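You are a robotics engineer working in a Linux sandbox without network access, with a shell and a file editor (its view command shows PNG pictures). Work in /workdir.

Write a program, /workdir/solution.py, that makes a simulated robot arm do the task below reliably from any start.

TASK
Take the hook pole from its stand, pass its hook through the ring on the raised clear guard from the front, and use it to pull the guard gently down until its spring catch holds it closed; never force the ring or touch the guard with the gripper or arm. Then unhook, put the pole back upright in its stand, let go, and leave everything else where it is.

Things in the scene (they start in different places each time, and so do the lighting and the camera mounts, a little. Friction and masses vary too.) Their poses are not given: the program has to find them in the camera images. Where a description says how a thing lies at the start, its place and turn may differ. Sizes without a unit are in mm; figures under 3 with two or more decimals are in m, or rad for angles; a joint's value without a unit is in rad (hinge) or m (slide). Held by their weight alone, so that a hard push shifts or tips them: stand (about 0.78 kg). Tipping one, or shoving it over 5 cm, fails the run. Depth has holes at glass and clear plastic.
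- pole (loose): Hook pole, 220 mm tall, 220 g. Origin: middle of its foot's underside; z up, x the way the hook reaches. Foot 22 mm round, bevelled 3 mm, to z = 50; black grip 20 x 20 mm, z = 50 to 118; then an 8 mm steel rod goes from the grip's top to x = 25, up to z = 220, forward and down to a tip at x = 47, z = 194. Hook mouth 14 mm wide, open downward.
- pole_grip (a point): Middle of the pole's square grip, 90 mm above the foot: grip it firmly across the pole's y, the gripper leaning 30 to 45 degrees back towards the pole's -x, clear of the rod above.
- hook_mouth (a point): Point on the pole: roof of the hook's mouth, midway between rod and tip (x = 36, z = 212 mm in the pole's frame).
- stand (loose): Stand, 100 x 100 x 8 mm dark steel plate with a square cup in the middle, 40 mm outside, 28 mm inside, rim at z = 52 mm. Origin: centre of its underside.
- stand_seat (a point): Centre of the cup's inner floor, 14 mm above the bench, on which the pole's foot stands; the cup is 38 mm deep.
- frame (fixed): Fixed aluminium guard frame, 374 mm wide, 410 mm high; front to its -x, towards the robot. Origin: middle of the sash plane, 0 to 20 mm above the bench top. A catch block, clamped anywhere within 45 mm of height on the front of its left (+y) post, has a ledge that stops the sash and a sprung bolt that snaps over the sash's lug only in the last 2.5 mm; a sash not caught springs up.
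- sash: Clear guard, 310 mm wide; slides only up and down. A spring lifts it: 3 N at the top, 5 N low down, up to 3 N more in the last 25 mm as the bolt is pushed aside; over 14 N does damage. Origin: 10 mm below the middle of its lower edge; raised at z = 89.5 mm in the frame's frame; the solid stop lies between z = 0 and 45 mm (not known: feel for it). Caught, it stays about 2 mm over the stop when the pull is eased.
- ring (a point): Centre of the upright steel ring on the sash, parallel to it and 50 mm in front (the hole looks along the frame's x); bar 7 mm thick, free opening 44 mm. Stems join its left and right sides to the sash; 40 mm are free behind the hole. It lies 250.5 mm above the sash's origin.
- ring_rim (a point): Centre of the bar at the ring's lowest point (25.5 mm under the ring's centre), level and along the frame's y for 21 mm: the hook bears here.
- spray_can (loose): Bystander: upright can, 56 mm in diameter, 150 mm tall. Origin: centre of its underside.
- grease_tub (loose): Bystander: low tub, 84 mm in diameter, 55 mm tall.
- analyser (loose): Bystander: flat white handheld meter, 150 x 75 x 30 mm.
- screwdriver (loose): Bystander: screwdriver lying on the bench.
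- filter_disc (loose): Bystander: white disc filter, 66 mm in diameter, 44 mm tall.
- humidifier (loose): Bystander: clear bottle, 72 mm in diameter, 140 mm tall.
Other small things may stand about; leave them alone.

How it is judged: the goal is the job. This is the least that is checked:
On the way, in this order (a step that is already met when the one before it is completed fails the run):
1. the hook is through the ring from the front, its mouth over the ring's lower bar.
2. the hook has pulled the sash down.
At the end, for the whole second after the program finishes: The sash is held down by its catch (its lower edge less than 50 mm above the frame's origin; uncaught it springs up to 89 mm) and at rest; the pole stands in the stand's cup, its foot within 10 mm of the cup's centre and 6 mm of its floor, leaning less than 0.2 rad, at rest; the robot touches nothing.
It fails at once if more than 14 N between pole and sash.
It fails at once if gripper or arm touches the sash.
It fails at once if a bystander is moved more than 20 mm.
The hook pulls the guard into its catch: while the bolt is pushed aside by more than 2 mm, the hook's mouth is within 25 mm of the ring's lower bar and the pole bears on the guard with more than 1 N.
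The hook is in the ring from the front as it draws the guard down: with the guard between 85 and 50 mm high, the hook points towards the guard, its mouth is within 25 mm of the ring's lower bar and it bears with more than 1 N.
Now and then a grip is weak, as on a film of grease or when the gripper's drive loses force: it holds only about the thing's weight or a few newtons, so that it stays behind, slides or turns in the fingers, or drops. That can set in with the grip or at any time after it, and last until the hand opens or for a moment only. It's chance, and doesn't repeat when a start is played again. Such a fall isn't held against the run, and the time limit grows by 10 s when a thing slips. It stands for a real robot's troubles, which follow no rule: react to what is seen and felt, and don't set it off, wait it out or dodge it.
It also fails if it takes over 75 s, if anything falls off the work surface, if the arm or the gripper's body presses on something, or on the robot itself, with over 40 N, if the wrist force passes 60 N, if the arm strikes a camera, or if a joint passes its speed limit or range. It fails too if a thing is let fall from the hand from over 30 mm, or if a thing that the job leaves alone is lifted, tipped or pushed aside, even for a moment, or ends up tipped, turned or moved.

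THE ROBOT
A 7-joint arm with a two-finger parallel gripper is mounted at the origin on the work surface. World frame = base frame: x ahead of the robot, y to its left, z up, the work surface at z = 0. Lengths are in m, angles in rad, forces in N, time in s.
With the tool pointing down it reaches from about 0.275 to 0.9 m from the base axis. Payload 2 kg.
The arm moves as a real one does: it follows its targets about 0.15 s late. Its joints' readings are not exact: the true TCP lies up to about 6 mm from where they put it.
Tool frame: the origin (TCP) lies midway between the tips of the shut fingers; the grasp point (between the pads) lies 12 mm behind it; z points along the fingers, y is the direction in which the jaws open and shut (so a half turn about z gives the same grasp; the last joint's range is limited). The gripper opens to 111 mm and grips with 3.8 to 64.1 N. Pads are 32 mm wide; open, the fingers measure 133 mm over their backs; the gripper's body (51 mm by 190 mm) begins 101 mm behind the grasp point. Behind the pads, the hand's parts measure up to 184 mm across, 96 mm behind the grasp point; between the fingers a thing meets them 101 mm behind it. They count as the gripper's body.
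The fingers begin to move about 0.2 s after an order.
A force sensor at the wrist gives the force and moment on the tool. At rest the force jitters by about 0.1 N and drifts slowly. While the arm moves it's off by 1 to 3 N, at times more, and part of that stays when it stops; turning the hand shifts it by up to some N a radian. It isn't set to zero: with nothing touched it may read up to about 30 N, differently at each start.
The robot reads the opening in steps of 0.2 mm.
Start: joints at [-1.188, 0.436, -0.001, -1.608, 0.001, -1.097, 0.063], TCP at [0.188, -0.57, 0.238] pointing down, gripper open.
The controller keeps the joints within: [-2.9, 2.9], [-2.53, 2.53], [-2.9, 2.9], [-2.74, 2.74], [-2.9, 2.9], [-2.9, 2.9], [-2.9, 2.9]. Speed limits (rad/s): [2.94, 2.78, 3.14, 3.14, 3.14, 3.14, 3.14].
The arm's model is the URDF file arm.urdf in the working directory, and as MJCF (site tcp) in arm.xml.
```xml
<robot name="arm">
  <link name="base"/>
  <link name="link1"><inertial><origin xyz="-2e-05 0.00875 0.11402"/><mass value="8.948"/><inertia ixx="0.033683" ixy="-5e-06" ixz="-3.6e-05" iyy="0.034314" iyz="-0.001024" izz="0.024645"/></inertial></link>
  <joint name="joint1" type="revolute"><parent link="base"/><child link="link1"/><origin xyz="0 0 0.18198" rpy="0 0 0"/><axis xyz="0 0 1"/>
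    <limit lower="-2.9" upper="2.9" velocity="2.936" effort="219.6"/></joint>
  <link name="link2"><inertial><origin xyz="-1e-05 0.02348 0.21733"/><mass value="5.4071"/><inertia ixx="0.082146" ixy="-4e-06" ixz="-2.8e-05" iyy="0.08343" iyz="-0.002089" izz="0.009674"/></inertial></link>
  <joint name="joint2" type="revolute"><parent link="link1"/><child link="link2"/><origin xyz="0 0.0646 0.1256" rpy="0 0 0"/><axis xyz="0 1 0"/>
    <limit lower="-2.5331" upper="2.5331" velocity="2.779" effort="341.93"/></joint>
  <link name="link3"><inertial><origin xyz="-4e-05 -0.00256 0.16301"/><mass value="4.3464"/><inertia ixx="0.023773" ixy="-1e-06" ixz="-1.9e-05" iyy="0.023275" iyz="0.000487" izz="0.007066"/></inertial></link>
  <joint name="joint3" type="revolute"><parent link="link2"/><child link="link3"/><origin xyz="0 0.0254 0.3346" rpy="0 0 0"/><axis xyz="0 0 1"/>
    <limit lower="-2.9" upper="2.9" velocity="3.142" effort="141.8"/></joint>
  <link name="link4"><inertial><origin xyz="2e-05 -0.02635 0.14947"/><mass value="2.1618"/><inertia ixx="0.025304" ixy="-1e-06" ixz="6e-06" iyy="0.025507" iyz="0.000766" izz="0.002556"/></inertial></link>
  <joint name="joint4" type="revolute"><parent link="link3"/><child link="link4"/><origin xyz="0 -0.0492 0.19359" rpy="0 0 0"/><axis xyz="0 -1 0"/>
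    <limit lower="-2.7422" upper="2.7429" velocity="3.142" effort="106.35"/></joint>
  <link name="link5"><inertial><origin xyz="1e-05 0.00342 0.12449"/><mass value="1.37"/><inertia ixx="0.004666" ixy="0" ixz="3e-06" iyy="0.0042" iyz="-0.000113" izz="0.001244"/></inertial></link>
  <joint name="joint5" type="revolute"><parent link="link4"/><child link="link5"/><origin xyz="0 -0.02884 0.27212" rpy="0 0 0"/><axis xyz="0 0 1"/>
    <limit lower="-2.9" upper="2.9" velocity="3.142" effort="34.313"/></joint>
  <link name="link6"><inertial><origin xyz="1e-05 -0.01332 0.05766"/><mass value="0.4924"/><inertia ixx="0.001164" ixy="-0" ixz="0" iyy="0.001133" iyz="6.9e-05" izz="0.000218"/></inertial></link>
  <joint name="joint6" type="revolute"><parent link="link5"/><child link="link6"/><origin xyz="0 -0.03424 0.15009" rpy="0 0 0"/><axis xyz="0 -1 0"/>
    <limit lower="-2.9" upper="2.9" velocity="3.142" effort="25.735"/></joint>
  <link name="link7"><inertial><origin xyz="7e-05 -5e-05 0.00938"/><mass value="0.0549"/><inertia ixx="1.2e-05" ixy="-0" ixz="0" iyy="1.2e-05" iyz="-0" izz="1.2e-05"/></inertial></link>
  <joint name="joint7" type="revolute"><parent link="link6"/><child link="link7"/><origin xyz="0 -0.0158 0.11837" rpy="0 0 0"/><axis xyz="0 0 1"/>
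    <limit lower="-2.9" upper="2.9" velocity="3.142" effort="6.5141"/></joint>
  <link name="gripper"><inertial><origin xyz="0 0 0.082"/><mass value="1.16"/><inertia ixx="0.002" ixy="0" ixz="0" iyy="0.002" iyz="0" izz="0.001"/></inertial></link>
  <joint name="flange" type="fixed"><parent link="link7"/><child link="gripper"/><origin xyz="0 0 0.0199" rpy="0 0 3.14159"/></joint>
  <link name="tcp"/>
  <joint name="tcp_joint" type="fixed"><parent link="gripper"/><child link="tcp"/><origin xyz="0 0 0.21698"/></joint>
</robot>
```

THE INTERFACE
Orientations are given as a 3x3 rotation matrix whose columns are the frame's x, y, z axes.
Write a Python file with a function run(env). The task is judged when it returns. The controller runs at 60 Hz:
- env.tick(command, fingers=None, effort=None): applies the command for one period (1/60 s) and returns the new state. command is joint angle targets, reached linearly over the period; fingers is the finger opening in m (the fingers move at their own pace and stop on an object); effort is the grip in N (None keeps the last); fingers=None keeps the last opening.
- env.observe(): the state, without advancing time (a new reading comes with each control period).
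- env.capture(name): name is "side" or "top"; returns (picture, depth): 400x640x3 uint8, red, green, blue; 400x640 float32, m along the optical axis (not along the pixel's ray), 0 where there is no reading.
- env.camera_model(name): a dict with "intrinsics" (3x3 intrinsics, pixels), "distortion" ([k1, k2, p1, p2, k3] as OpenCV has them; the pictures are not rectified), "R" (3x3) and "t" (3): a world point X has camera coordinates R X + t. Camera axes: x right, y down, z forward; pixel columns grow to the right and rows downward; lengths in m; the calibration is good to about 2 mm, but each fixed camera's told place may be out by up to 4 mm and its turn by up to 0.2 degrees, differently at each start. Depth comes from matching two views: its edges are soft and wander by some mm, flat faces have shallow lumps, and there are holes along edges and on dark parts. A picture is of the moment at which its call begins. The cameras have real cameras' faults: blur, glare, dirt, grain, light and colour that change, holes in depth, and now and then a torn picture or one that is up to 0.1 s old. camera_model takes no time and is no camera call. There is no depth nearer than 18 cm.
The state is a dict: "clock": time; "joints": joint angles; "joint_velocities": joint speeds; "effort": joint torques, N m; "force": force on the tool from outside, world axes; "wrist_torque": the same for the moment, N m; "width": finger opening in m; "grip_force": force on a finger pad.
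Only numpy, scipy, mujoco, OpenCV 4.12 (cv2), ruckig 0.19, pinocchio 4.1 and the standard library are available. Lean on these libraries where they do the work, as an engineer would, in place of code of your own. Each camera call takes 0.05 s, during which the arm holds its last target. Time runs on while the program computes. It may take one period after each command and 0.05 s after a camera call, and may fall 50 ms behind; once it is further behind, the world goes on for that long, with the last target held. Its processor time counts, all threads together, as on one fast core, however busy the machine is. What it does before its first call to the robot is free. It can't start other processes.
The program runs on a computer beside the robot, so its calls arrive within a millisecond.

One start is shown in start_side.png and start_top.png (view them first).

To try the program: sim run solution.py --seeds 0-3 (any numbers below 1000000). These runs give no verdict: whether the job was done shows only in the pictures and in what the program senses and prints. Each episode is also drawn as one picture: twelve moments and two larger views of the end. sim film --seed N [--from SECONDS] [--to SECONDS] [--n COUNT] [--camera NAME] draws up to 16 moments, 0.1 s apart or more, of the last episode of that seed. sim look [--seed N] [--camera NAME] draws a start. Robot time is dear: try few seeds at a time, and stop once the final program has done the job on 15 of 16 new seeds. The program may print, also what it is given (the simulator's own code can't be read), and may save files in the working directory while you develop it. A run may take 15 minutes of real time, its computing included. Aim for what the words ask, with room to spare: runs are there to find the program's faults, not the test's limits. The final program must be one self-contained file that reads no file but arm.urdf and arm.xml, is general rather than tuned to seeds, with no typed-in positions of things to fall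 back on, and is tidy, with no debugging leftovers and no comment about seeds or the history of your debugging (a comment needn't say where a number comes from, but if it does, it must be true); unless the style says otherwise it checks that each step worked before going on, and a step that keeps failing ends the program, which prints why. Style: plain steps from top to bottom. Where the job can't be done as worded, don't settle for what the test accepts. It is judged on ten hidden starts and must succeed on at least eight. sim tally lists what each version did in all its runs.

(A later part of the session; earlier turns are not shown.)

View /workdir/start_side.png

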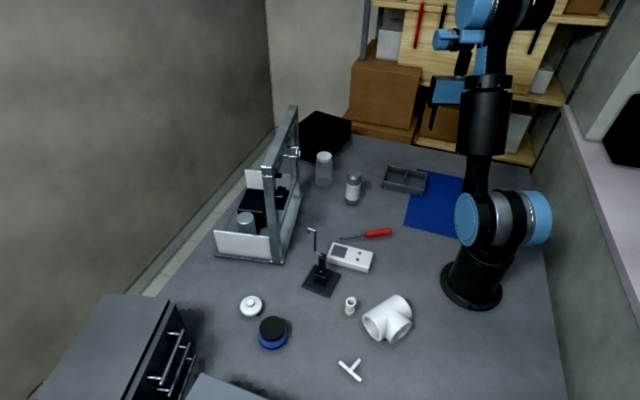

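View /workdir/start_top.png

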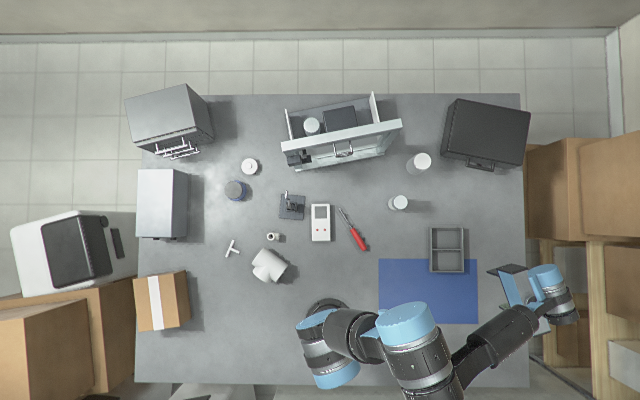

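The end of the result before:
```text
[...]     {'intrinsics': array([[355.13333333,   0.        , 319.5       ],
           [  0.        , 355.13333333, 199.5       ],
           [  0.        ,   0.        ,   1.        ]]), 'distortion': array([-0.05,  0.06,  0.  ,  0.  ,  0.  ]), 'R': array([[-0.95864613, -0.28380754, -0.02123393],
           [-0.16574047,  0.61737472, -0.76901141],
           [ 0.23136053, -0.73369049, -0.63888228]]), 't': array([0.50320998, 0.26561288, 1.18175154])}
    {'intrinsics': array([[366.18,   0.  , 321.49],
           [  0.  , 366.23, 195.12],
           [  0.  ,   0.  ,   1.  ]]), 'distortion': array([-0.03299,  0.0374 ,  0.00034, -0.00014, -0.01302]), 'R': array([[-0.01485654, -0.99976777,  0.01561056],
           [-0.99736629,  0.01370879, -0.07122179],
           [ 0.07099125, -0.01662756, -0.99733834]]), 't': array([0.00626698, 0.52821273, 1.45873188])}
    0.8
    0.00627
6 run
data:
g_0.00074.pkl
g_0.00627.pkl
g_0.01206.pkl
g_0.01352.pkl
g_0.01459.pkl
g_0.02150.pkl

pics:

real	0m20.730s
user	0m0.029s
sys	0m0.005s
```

```bash
cd /workdir; cd data; i=0; for t in 0.00074 0.02150 0.01352 0.01459 0.01206 0.00627; do mv g_$t.pkl s$i.pkl; i=$((i+1)); done; cd ..
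cat > v1.py <<'E'
import pickle,cv2,numpy as np
for cam,box in (("top",(220,60,440,260)),("side",(180,90,400,330))):
    T=[]
    for s in range(6):
        d=pickle.load(open(f"data/s{s}.pkl","rb"))
        im=np.median([a for a,b in d[cam]],0).astype(np.uint8)
        x0,y0,x1,y1=box
        T.append(cv2.resize(im[y0:y1,x0:x1,::-1],None,fx=3,fy=3,interpolation=cv2.INTER_CUBIC))
    cv2.imwrite(f"pics/m_{cam}.png",np.vstack([np.hstack(T[:3]),np.hstack(T[3:])]))
E
python3 v1.py
```

View /workdir/pics/m_top.png

View /workdir/pics/m_side.png

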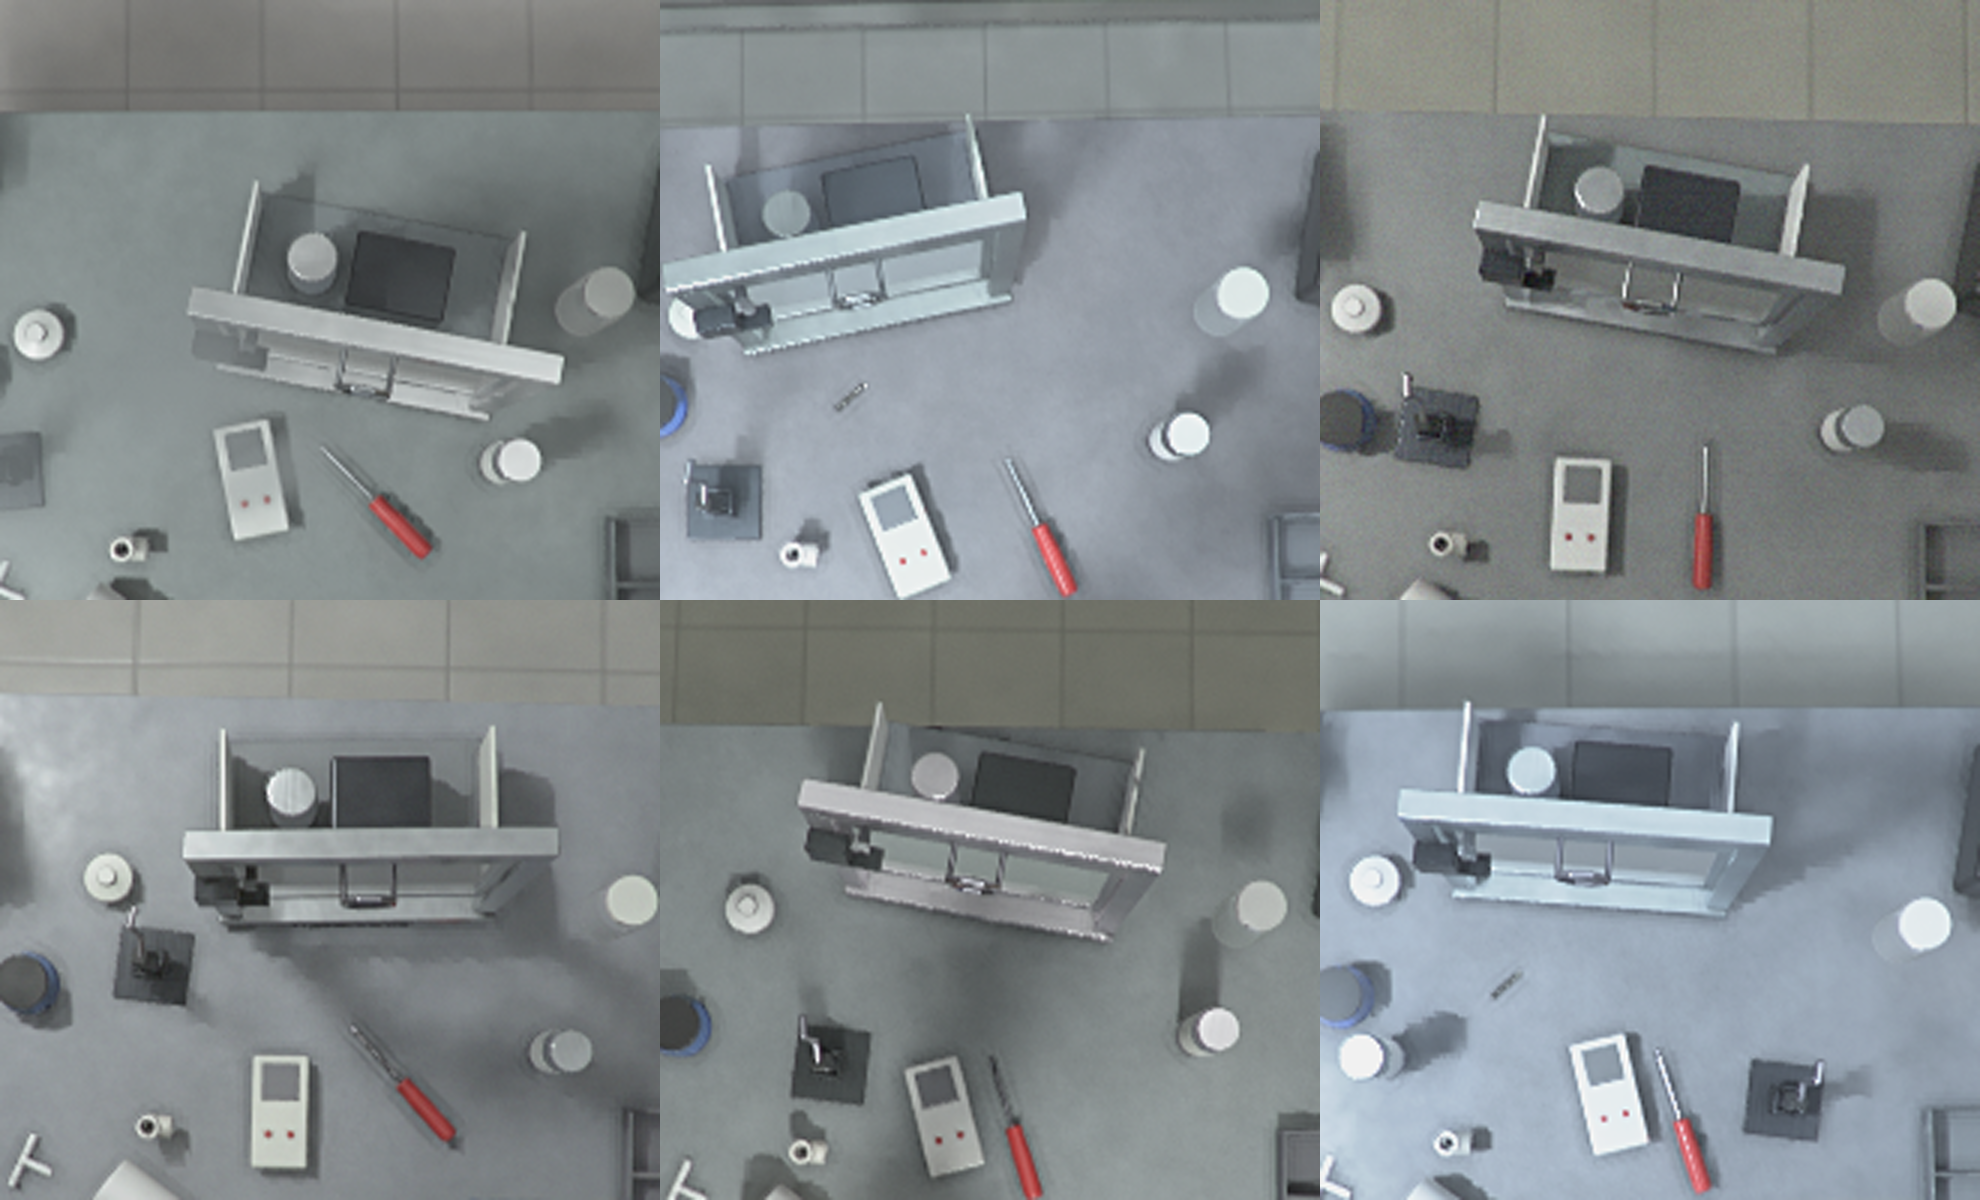

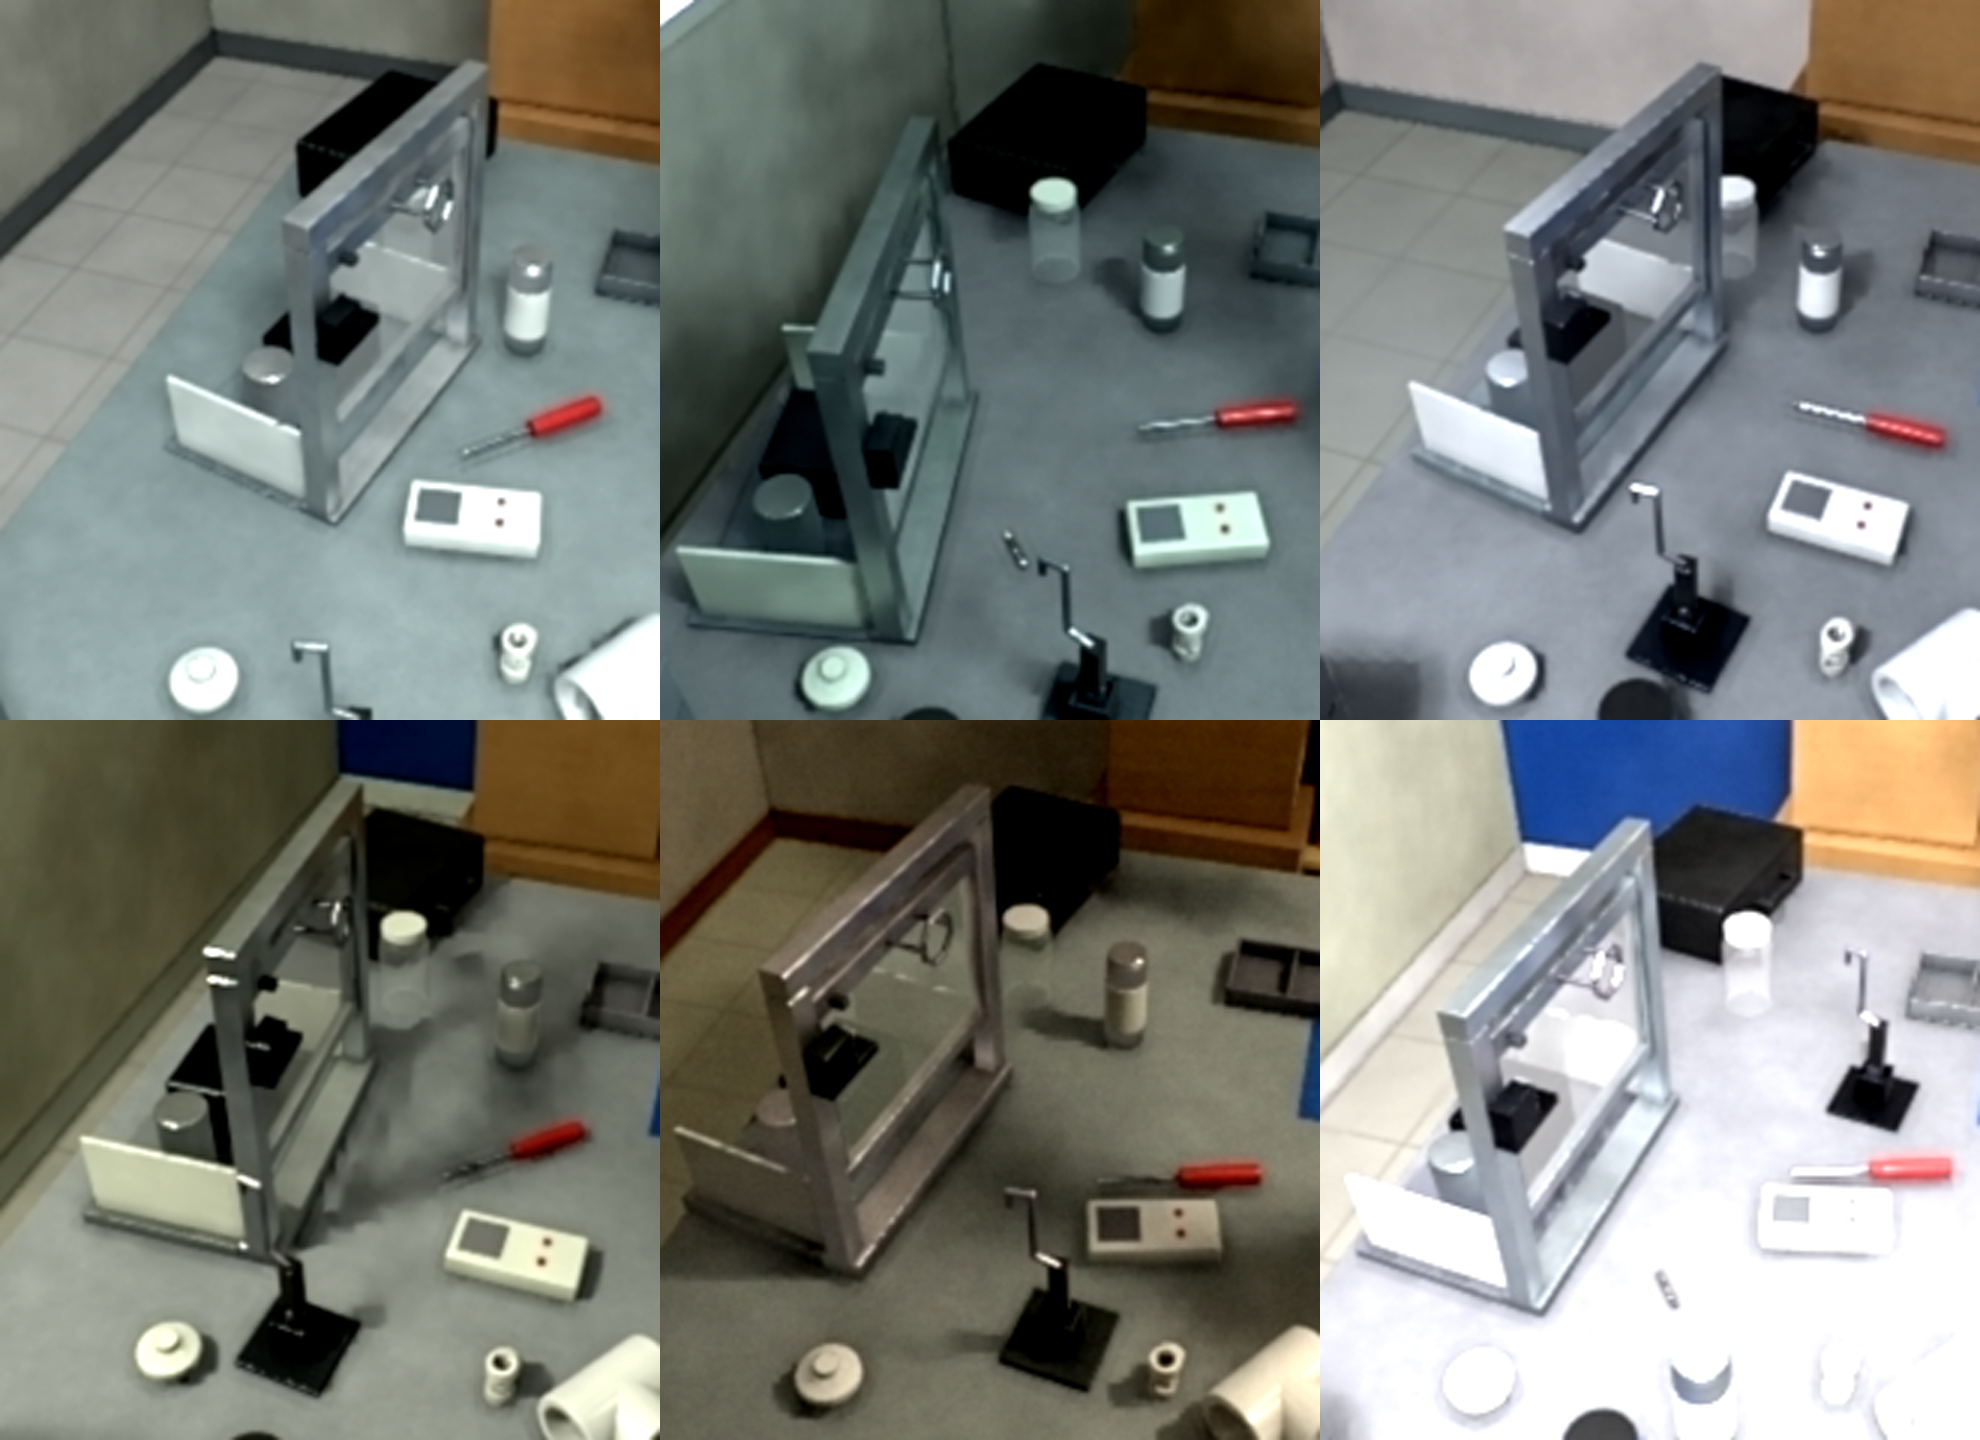

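```bash
cd /workdir; cat > util.py <<'E'
import pickle,cv2,numpy as np,warnings
warnings.simplefilter("ignore")
def load(s): return pickle.load(open(f"data/s{s}.pkl","rb"))
def rays(m):
    u,v=np.meshgrid(np.arange(640.),np.arange(400.))
    p=cv2.undistortPoints(np.stack([u,v],-1).reshape(-1,1,2),m["intrinsics"],m["distortion"]).reshape(400,640,2)
    return np.dstack([p,np.ones((400,640))])
def cloud(d,cam,n=8):
    m=d[cam+"_model"]
    D=np.array([b for a,b in d[cam][:n]]);D[D==0]=np.nan
    D=np.nanmedian(D,0)
    return (rays(m)*D[...,None]-m["t"])@m["R"]
def img(d,cam): return np.median([a for a,b in d[cam]],0).astype(np.uint8)
def proj(m,X):
    return cv2.projectPoints(np.asarray(X,float).reshape(-1,3),cv2.Rodrigues(m["R"])[0],m["t"],m["intrinsics"],m["distortion"])[0].reshape(-1,2)
E
cat > v2.py <<'E'
from util import *
for cam,box in (("top",(190,60,440,260)),("side",(180,90,400,350))):
    T=[]
    for s in range(6):
        d=load(s);P=cloud(d,cam);z=P[...,2]
        c=cv2.applyColorMap((np.clip((np.nan_to_num(z)+.02)/.47,0,1)*255).astype(np.uint8),cv2.COLORMAP_TURBO);c[np.isnan(z)]=0
        x0,y0,x1,y1=box
        T.append(cv2.resize(c[y0:y1,x0:x1],None,fx=3,fy=3,interpolation=0))
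        m=d[cam+"_model"];print(cam,-m["R"].T@m["t"], np.nanmedian(z[(abs(z)<.02)]),np.std(z[abs(z)<.02]), [round((b==0).mean(),3) for a,b in d[cam]])
    cv2.imwrite(f"pics/d_{cam}.png",np.vstack([np.hstack(T[:3]),np.hstack(T[3:])]))
E
python3 v2.py
```

View /workdir/pics/d_top.png

View /workdir/pics/d_side.png

```text
top [4.29475128e-01 9.66090090e-04 1.47837605e+00] -0.0037719043981701388 0.0051031375612536085 [np.float64(0.105), np.float64(0.101), np.float64(0.103), np.float64(0.104), np.float64(0.107), np.float64(0.105), np.float64(0.104), np.float64(0.105)]
top [0.41444266 0.01078367 1.50102344] 0.004957086973808271 0.004905303491056202 [np.float64(0.102), np.float64(0.102), np.float64(0.103), np.float64(0.103), np.float64(0.101), np.float64(0.104), np.float64(0.104), np.float64(0.102)]
top [0.42411877 0.02869544 1.50409834] 0.007988027093774708 0.00472045637559447 [np.float64(0.111), np.float64(0.112), np.float64(0.113), np.float64(0.114), np.float64(0.115), np.float64(0.113), np.float64(0.113), np.float64(0.112)]
top [0.43738121 0.01177268 1.50543059] -0.0026310365424248383 0.005382264259557923 [np.float64(0.107), np.float64(0.106), np.float64(0.106), np.float64(0.105), np.float64(0.107), np.float64(0.107), np.float64(0.105), np.float64(0.107)]
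top [ 0.41508859 -0.00202886  1.50528643] -0.004988270101183937 0.005520285494326541 [np.float64(0.103), np.float64(0.107), np.float64(0.106), np.float64(0.104), np.float64(0.106), np.float64(0.103), np.float64(0.104), np.float64(0.105)]
top [0.42335748 0.02327951 1.49237166] 0.0038511632900461884 0.004832322083622654 [np.float64(0.109), np.float64(0.109), np.float64(0.109), np.float64(0.112), np.float64(0.108), np.float64(0.106), np.float64(0.108), np.float64(0.111)]
side [0.2693761  0.83445011 0.95143128] -0.0047470170816124625 0.0057520011197050745 [np.float64(0.178), np.float64(0.178), np.float64(0.178), np.float64(0.179), np.float64(0.181), np.float64(0.178), np.float64(0.176), np.float64(0.182)]
side [0.268887   0.84898692 0.96560928] -0.004590864451294606 0.005760126344634783 [np.float64(0.171), np.float64(0.166), np.float64(0.174), np.float64(0.181), np.float64(0.169), np.float64(0.173), np.float64(0.168), np.float64(0.17)]
side [0.26460715 0.85168606 0.98701219] 0.0029371232427469404 0.005050637665065114 [np.float64(0.202), np.float64(0.204), np.float64(0.203), np.float64(0.197), np.float64(0.203), np.float64(0.204), np.float64(0.201), np.float64(0.204)]
side [0.2489672  0.85638722 0.95118346] -0.0014768798989681015 0.005378129227606254 [np.float64(0.156), np.float64(0.154), np.float64(0.156), np.float64(0.153), np.float64(0.159), np.float64(0.157), np.float64(0.152), np.float64(0.155)]
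side [0.28461262 0.8225324  0.98009626] -0.0031889247567754675 0.005528408468892502 [np.float64(0.176), np.float64(0.177), np.float64(0.176), np.float64(0.174), np.float64(0.181), np.float64(0.177), np.float64(0.174), np.float64(0.178)]
side [0.25301245 0.84587197 0.96994459] -0.0007605309125596196 0.005464700894964743 [np.float64(0.15), np.float64(0.149), np.float64(0.152), np.float64(0.151), np.float64(0.149), np.float64(0.153), np.float64(0.149), np.float64(0.151)]
```

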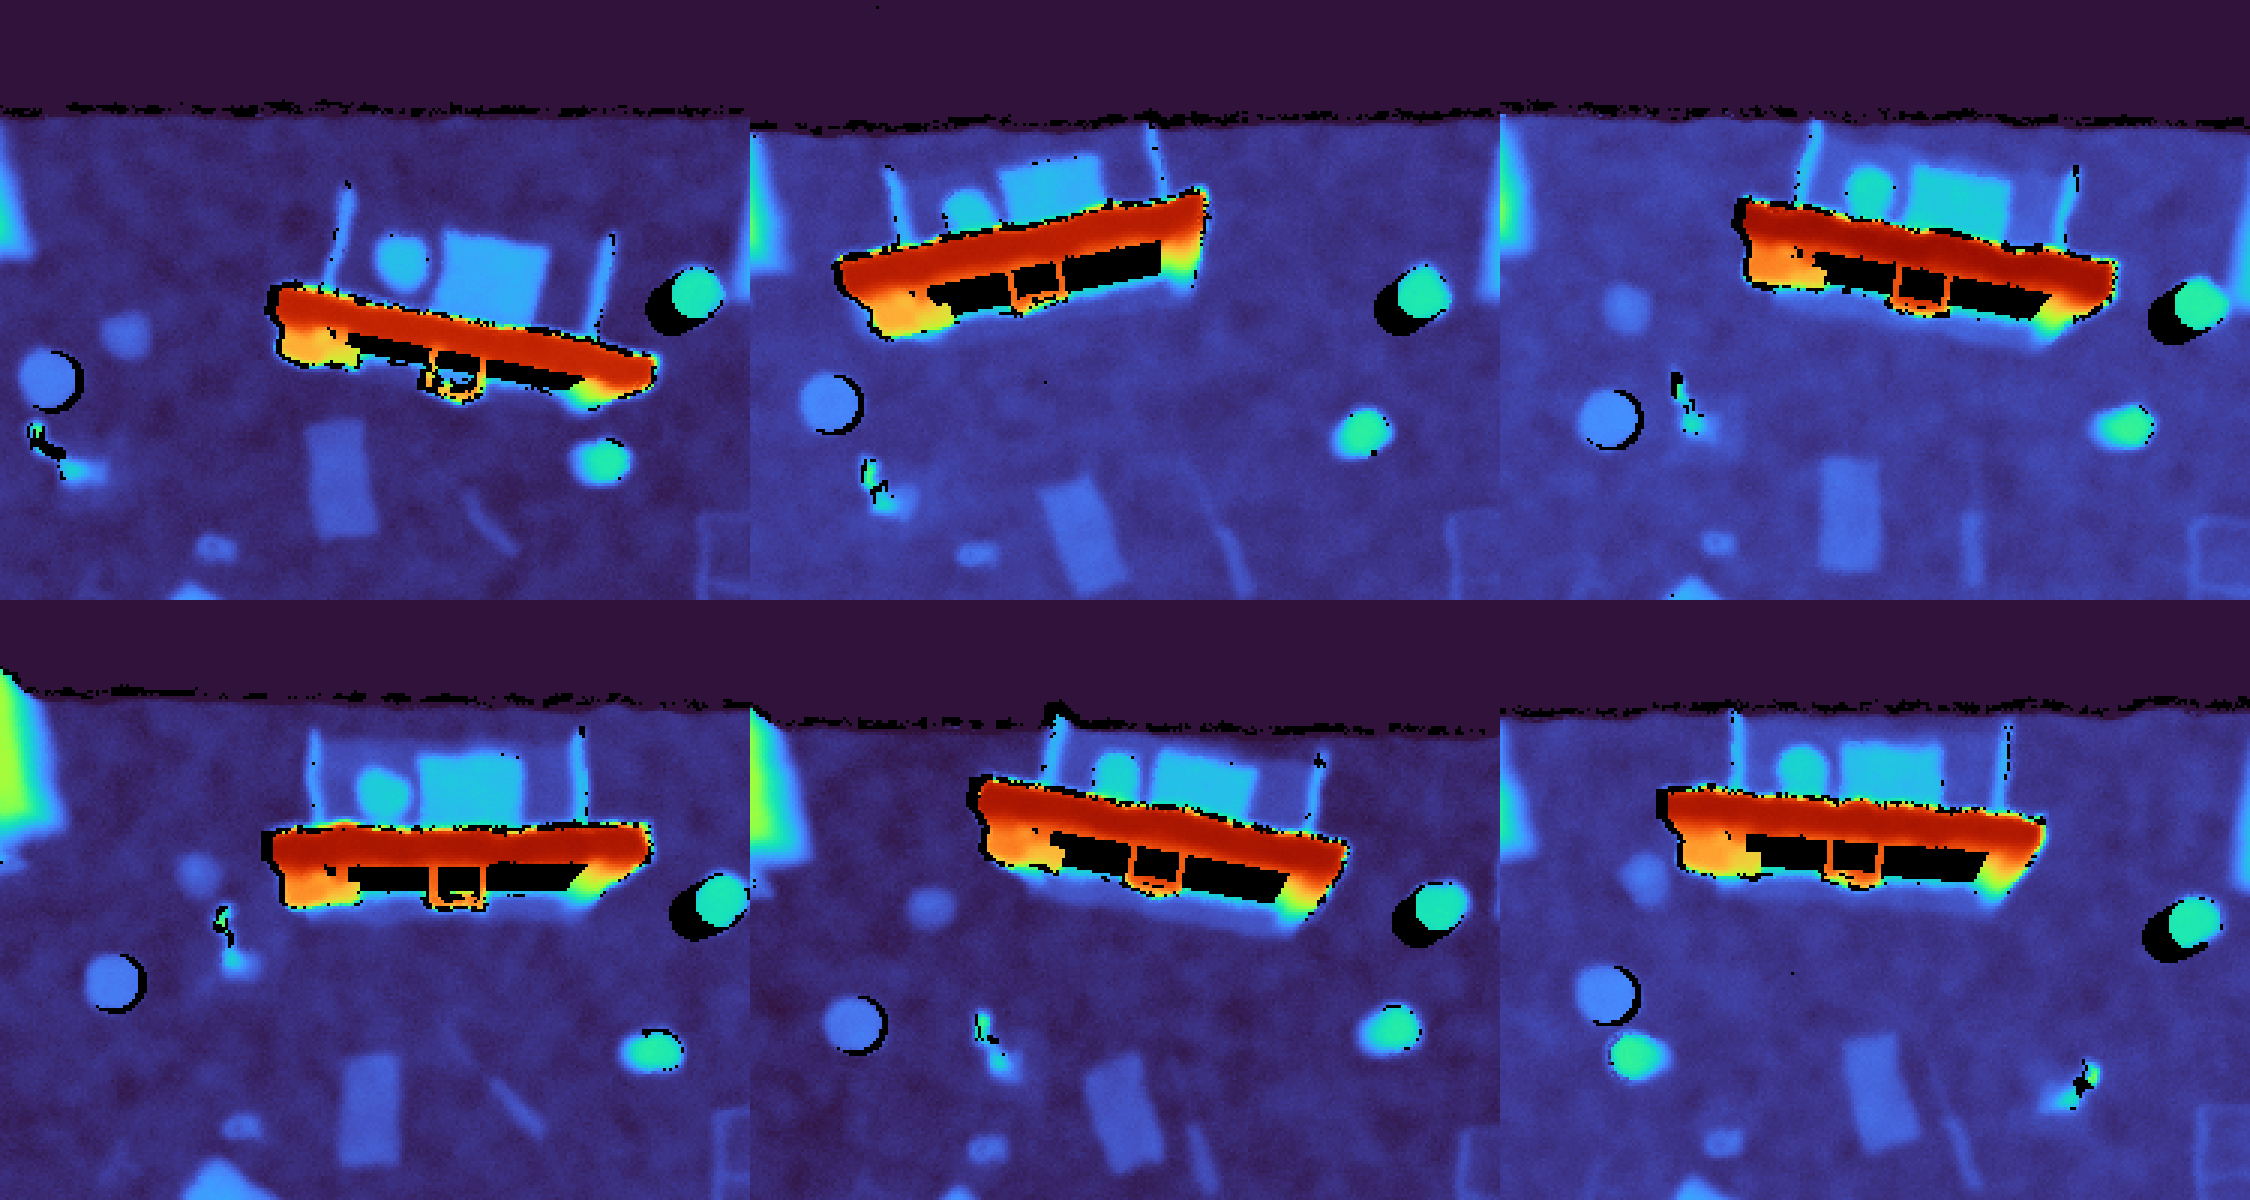

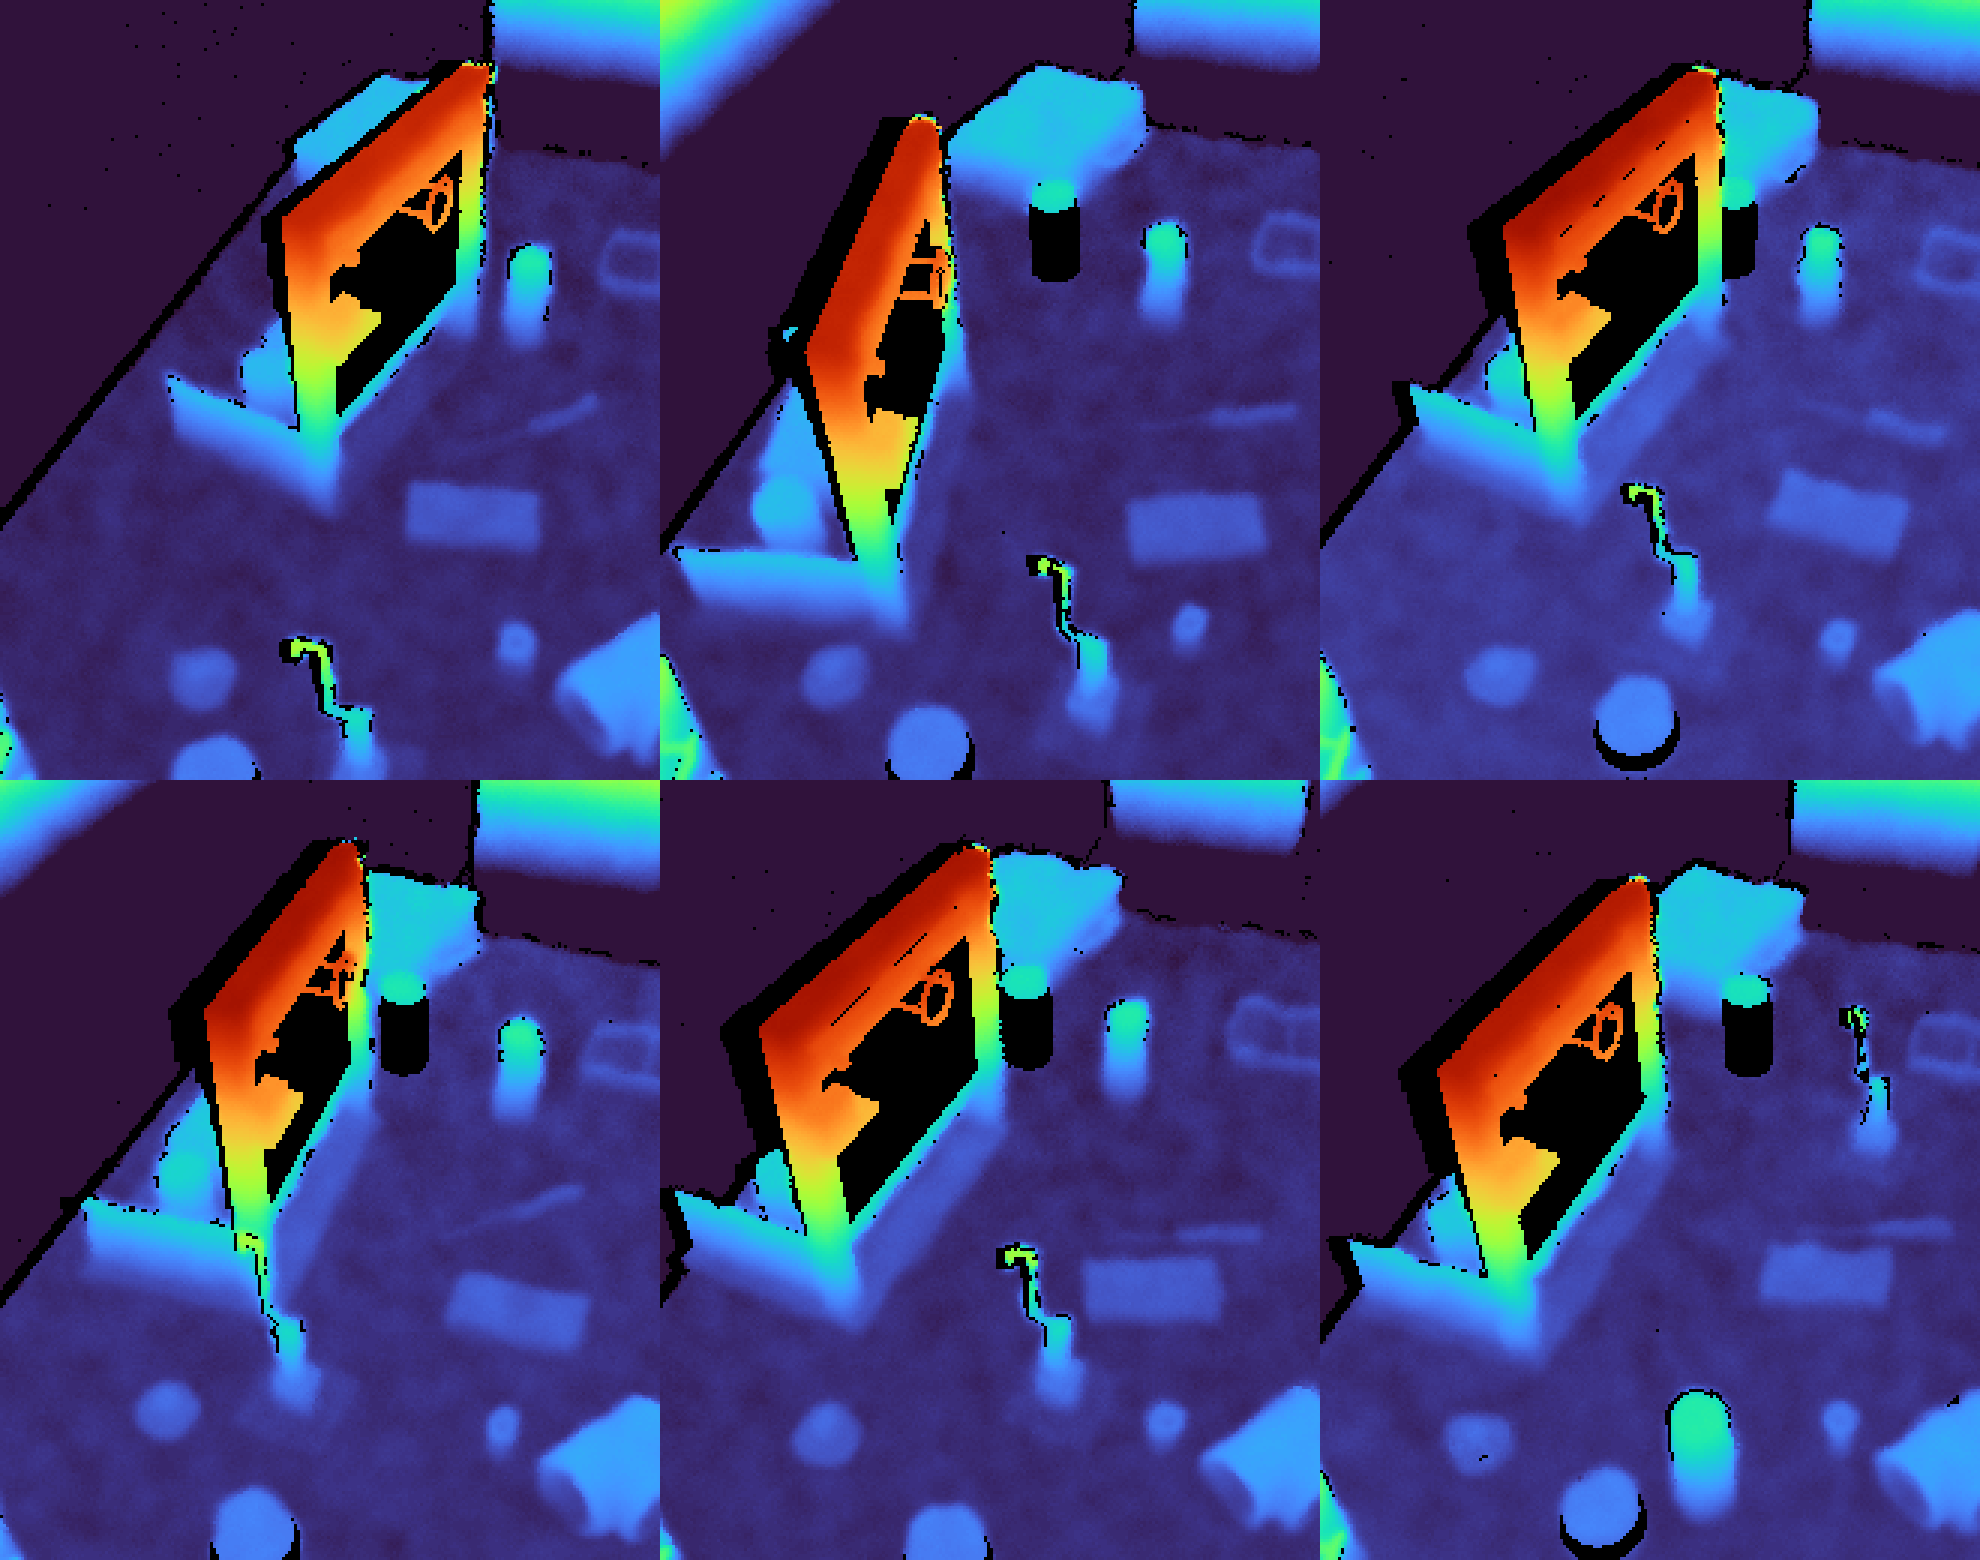

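```bash
cd /workdir; cat >> util.py <<'E'
def cloud2(d,cam,n=8):
    m=d[cam+"_model"];P=cloud(d,cam,n);C=-m["R"].T@m["t"]
    k=(abs(P[...,2])<.02)&(P[...,0]>.15)&(P[...,0]<.8)&(abs(P[...,1])<.5)
    z=np.median(P[k][:,2]); return C+(P-C)*C[2]/(C[2]-z)
def crop(im,c,w,h,f):
    M=np.array([[f,0,-(c[0]-w/2)*f],[0,f,-(c[1]-h/2)*f]],float)
    return cv2.warpAffine(np.ascontiguousarray(im[...,::-1]),M,(int(w*f),int(h*f)),flags=cv2.INTER_CUBIC),(lambda p:(p-(np.array(c)-[w/2,h/2]))*f)
E
cat > v3.py <<'E'
from util import *
R=[[],[],[],[]]
for s in range(6):
    d=load(s);P=cloud2(d,"top");Q=cloud2(d,"side")
    k=(P[...,2]>.385)&(P[...,2]<.45)&(P[...,0]>.45)&(abs(P[...,1])<.4)
    p=P[k];zt=np.percentile(p[:,2],70);r=cv2.minAreaRect(p[:,:2].astype(np.float32));print(r,zt)
    k=(Q[...,2]>.385)&(Q[...,2]<.45)&(Q[...,0]>.45)&(abs(Q[...,1])<.4)&(Q[...,0]<.85)
    print("   ",cv2.minAreaRect(Q[k][:,:2].astype(np.float32)),np.percentile(Q[k][:,2],80))
    k=(Q[...,2]>.19)&(Q[...,2]<.25)&(Q[...,0]>.3)&(Q[...,0]<.58)&(abs(Q[...,1])<.4)
    h=np.median(Q[k],0);print("   hook",h,k.sum())
    for i,cam in enumerate(("top","side")):
        m=d[cam+"_model"];im=(255*(img(d,cam)/255.)**.6).astype(np.uint8)
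        R[i].append(crop(im,proj(m,h-[.03,0,.12])[0],55,55 if i==0 else 85,6)[0])
        R[2+i].append(crop(im,proj(m,[r[0][0]-.03,r[0][1],.35])[0],55,45,6)[0])
cv2.imwrite("pics/z.png",np.vstack([np.hstack(r) for r in R]))
E
python3 v3.py
```

View /workdir/pics/z.png

```text
((0.5814236998558044, -0.06990282237529755), (0.37617558240890503, 0.034834228456020355), 79.12958526611328) 0.4073152977376499
    ((0.5755358338356018, -0.0832870751619339), (0.4086779057979584, 0.04075751081109047), 79.71509552001953) 0.4071108367643196
   hook [ 0.53358397 -0.21908916  0.21462532] 116
((0.6778977513313293, 0.13297736644744873), (0.04010854661464691, 0.37283721566200256), 9.550228118896484) 0.40938914992418135
    ((0.680808424949646, 0.11076919734477997), (0.033067960292100906, 0.40515241026878357), 10.174287796020508) 0.40968817098162624
   hook [0.46247871 0.31986048 0.2093793 ] 28
((0.6747698187828064, -0.027633219957351685), (0.37929674983024597, 0.04143143445253372), 80.87581634521484) 0.4232013437588527
    ((0.6762605309486389, -0.030111879110336304), (0.38920995593070984, 0.04837322235107422), 82.481689453125) 0.42447333278933275
   hook [0.559924   0.2410976  0.20382054] 24
((0.662783145904541, -0.03696739673614502), (0.04555438831448555, 0.3760394752025604), 2.061924695968628) 0.42299306693501204
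    ((0.6577692031860352, -0.050042957067489624), (0.033762793987989426, 0.41001424193382263), 1.852789282798767) 0.42631761616426445
   hook [nan nan nan] 0
((0.6986578106880188, 0.0006915777921676636), (0.3740710914134979, 0.0439516082406044), 80.22547912597656) 0.4251594670970764
    ((0.6924728751182556, -0.012964814901351929), (0.4112606644630432, 0.05062905326485634), 83.17654418945312) 0.4256460832048121
   hook [0.51029402 0.19479437 0.20881057] 31
((0.6905016899108887, 0.04343363642692566), (0.37548717856407166, 0.037447284907102585), 85.15204620361328) 0.416344772953629
    ((0.6885698437690735, 0.020951658487319946), (0.4220010042190552, 0.03967205435037613), 86.65706634521484) 0.4181086384656514
   hook [ 0.44384035 -0.25797052  0.19645896] 6
```

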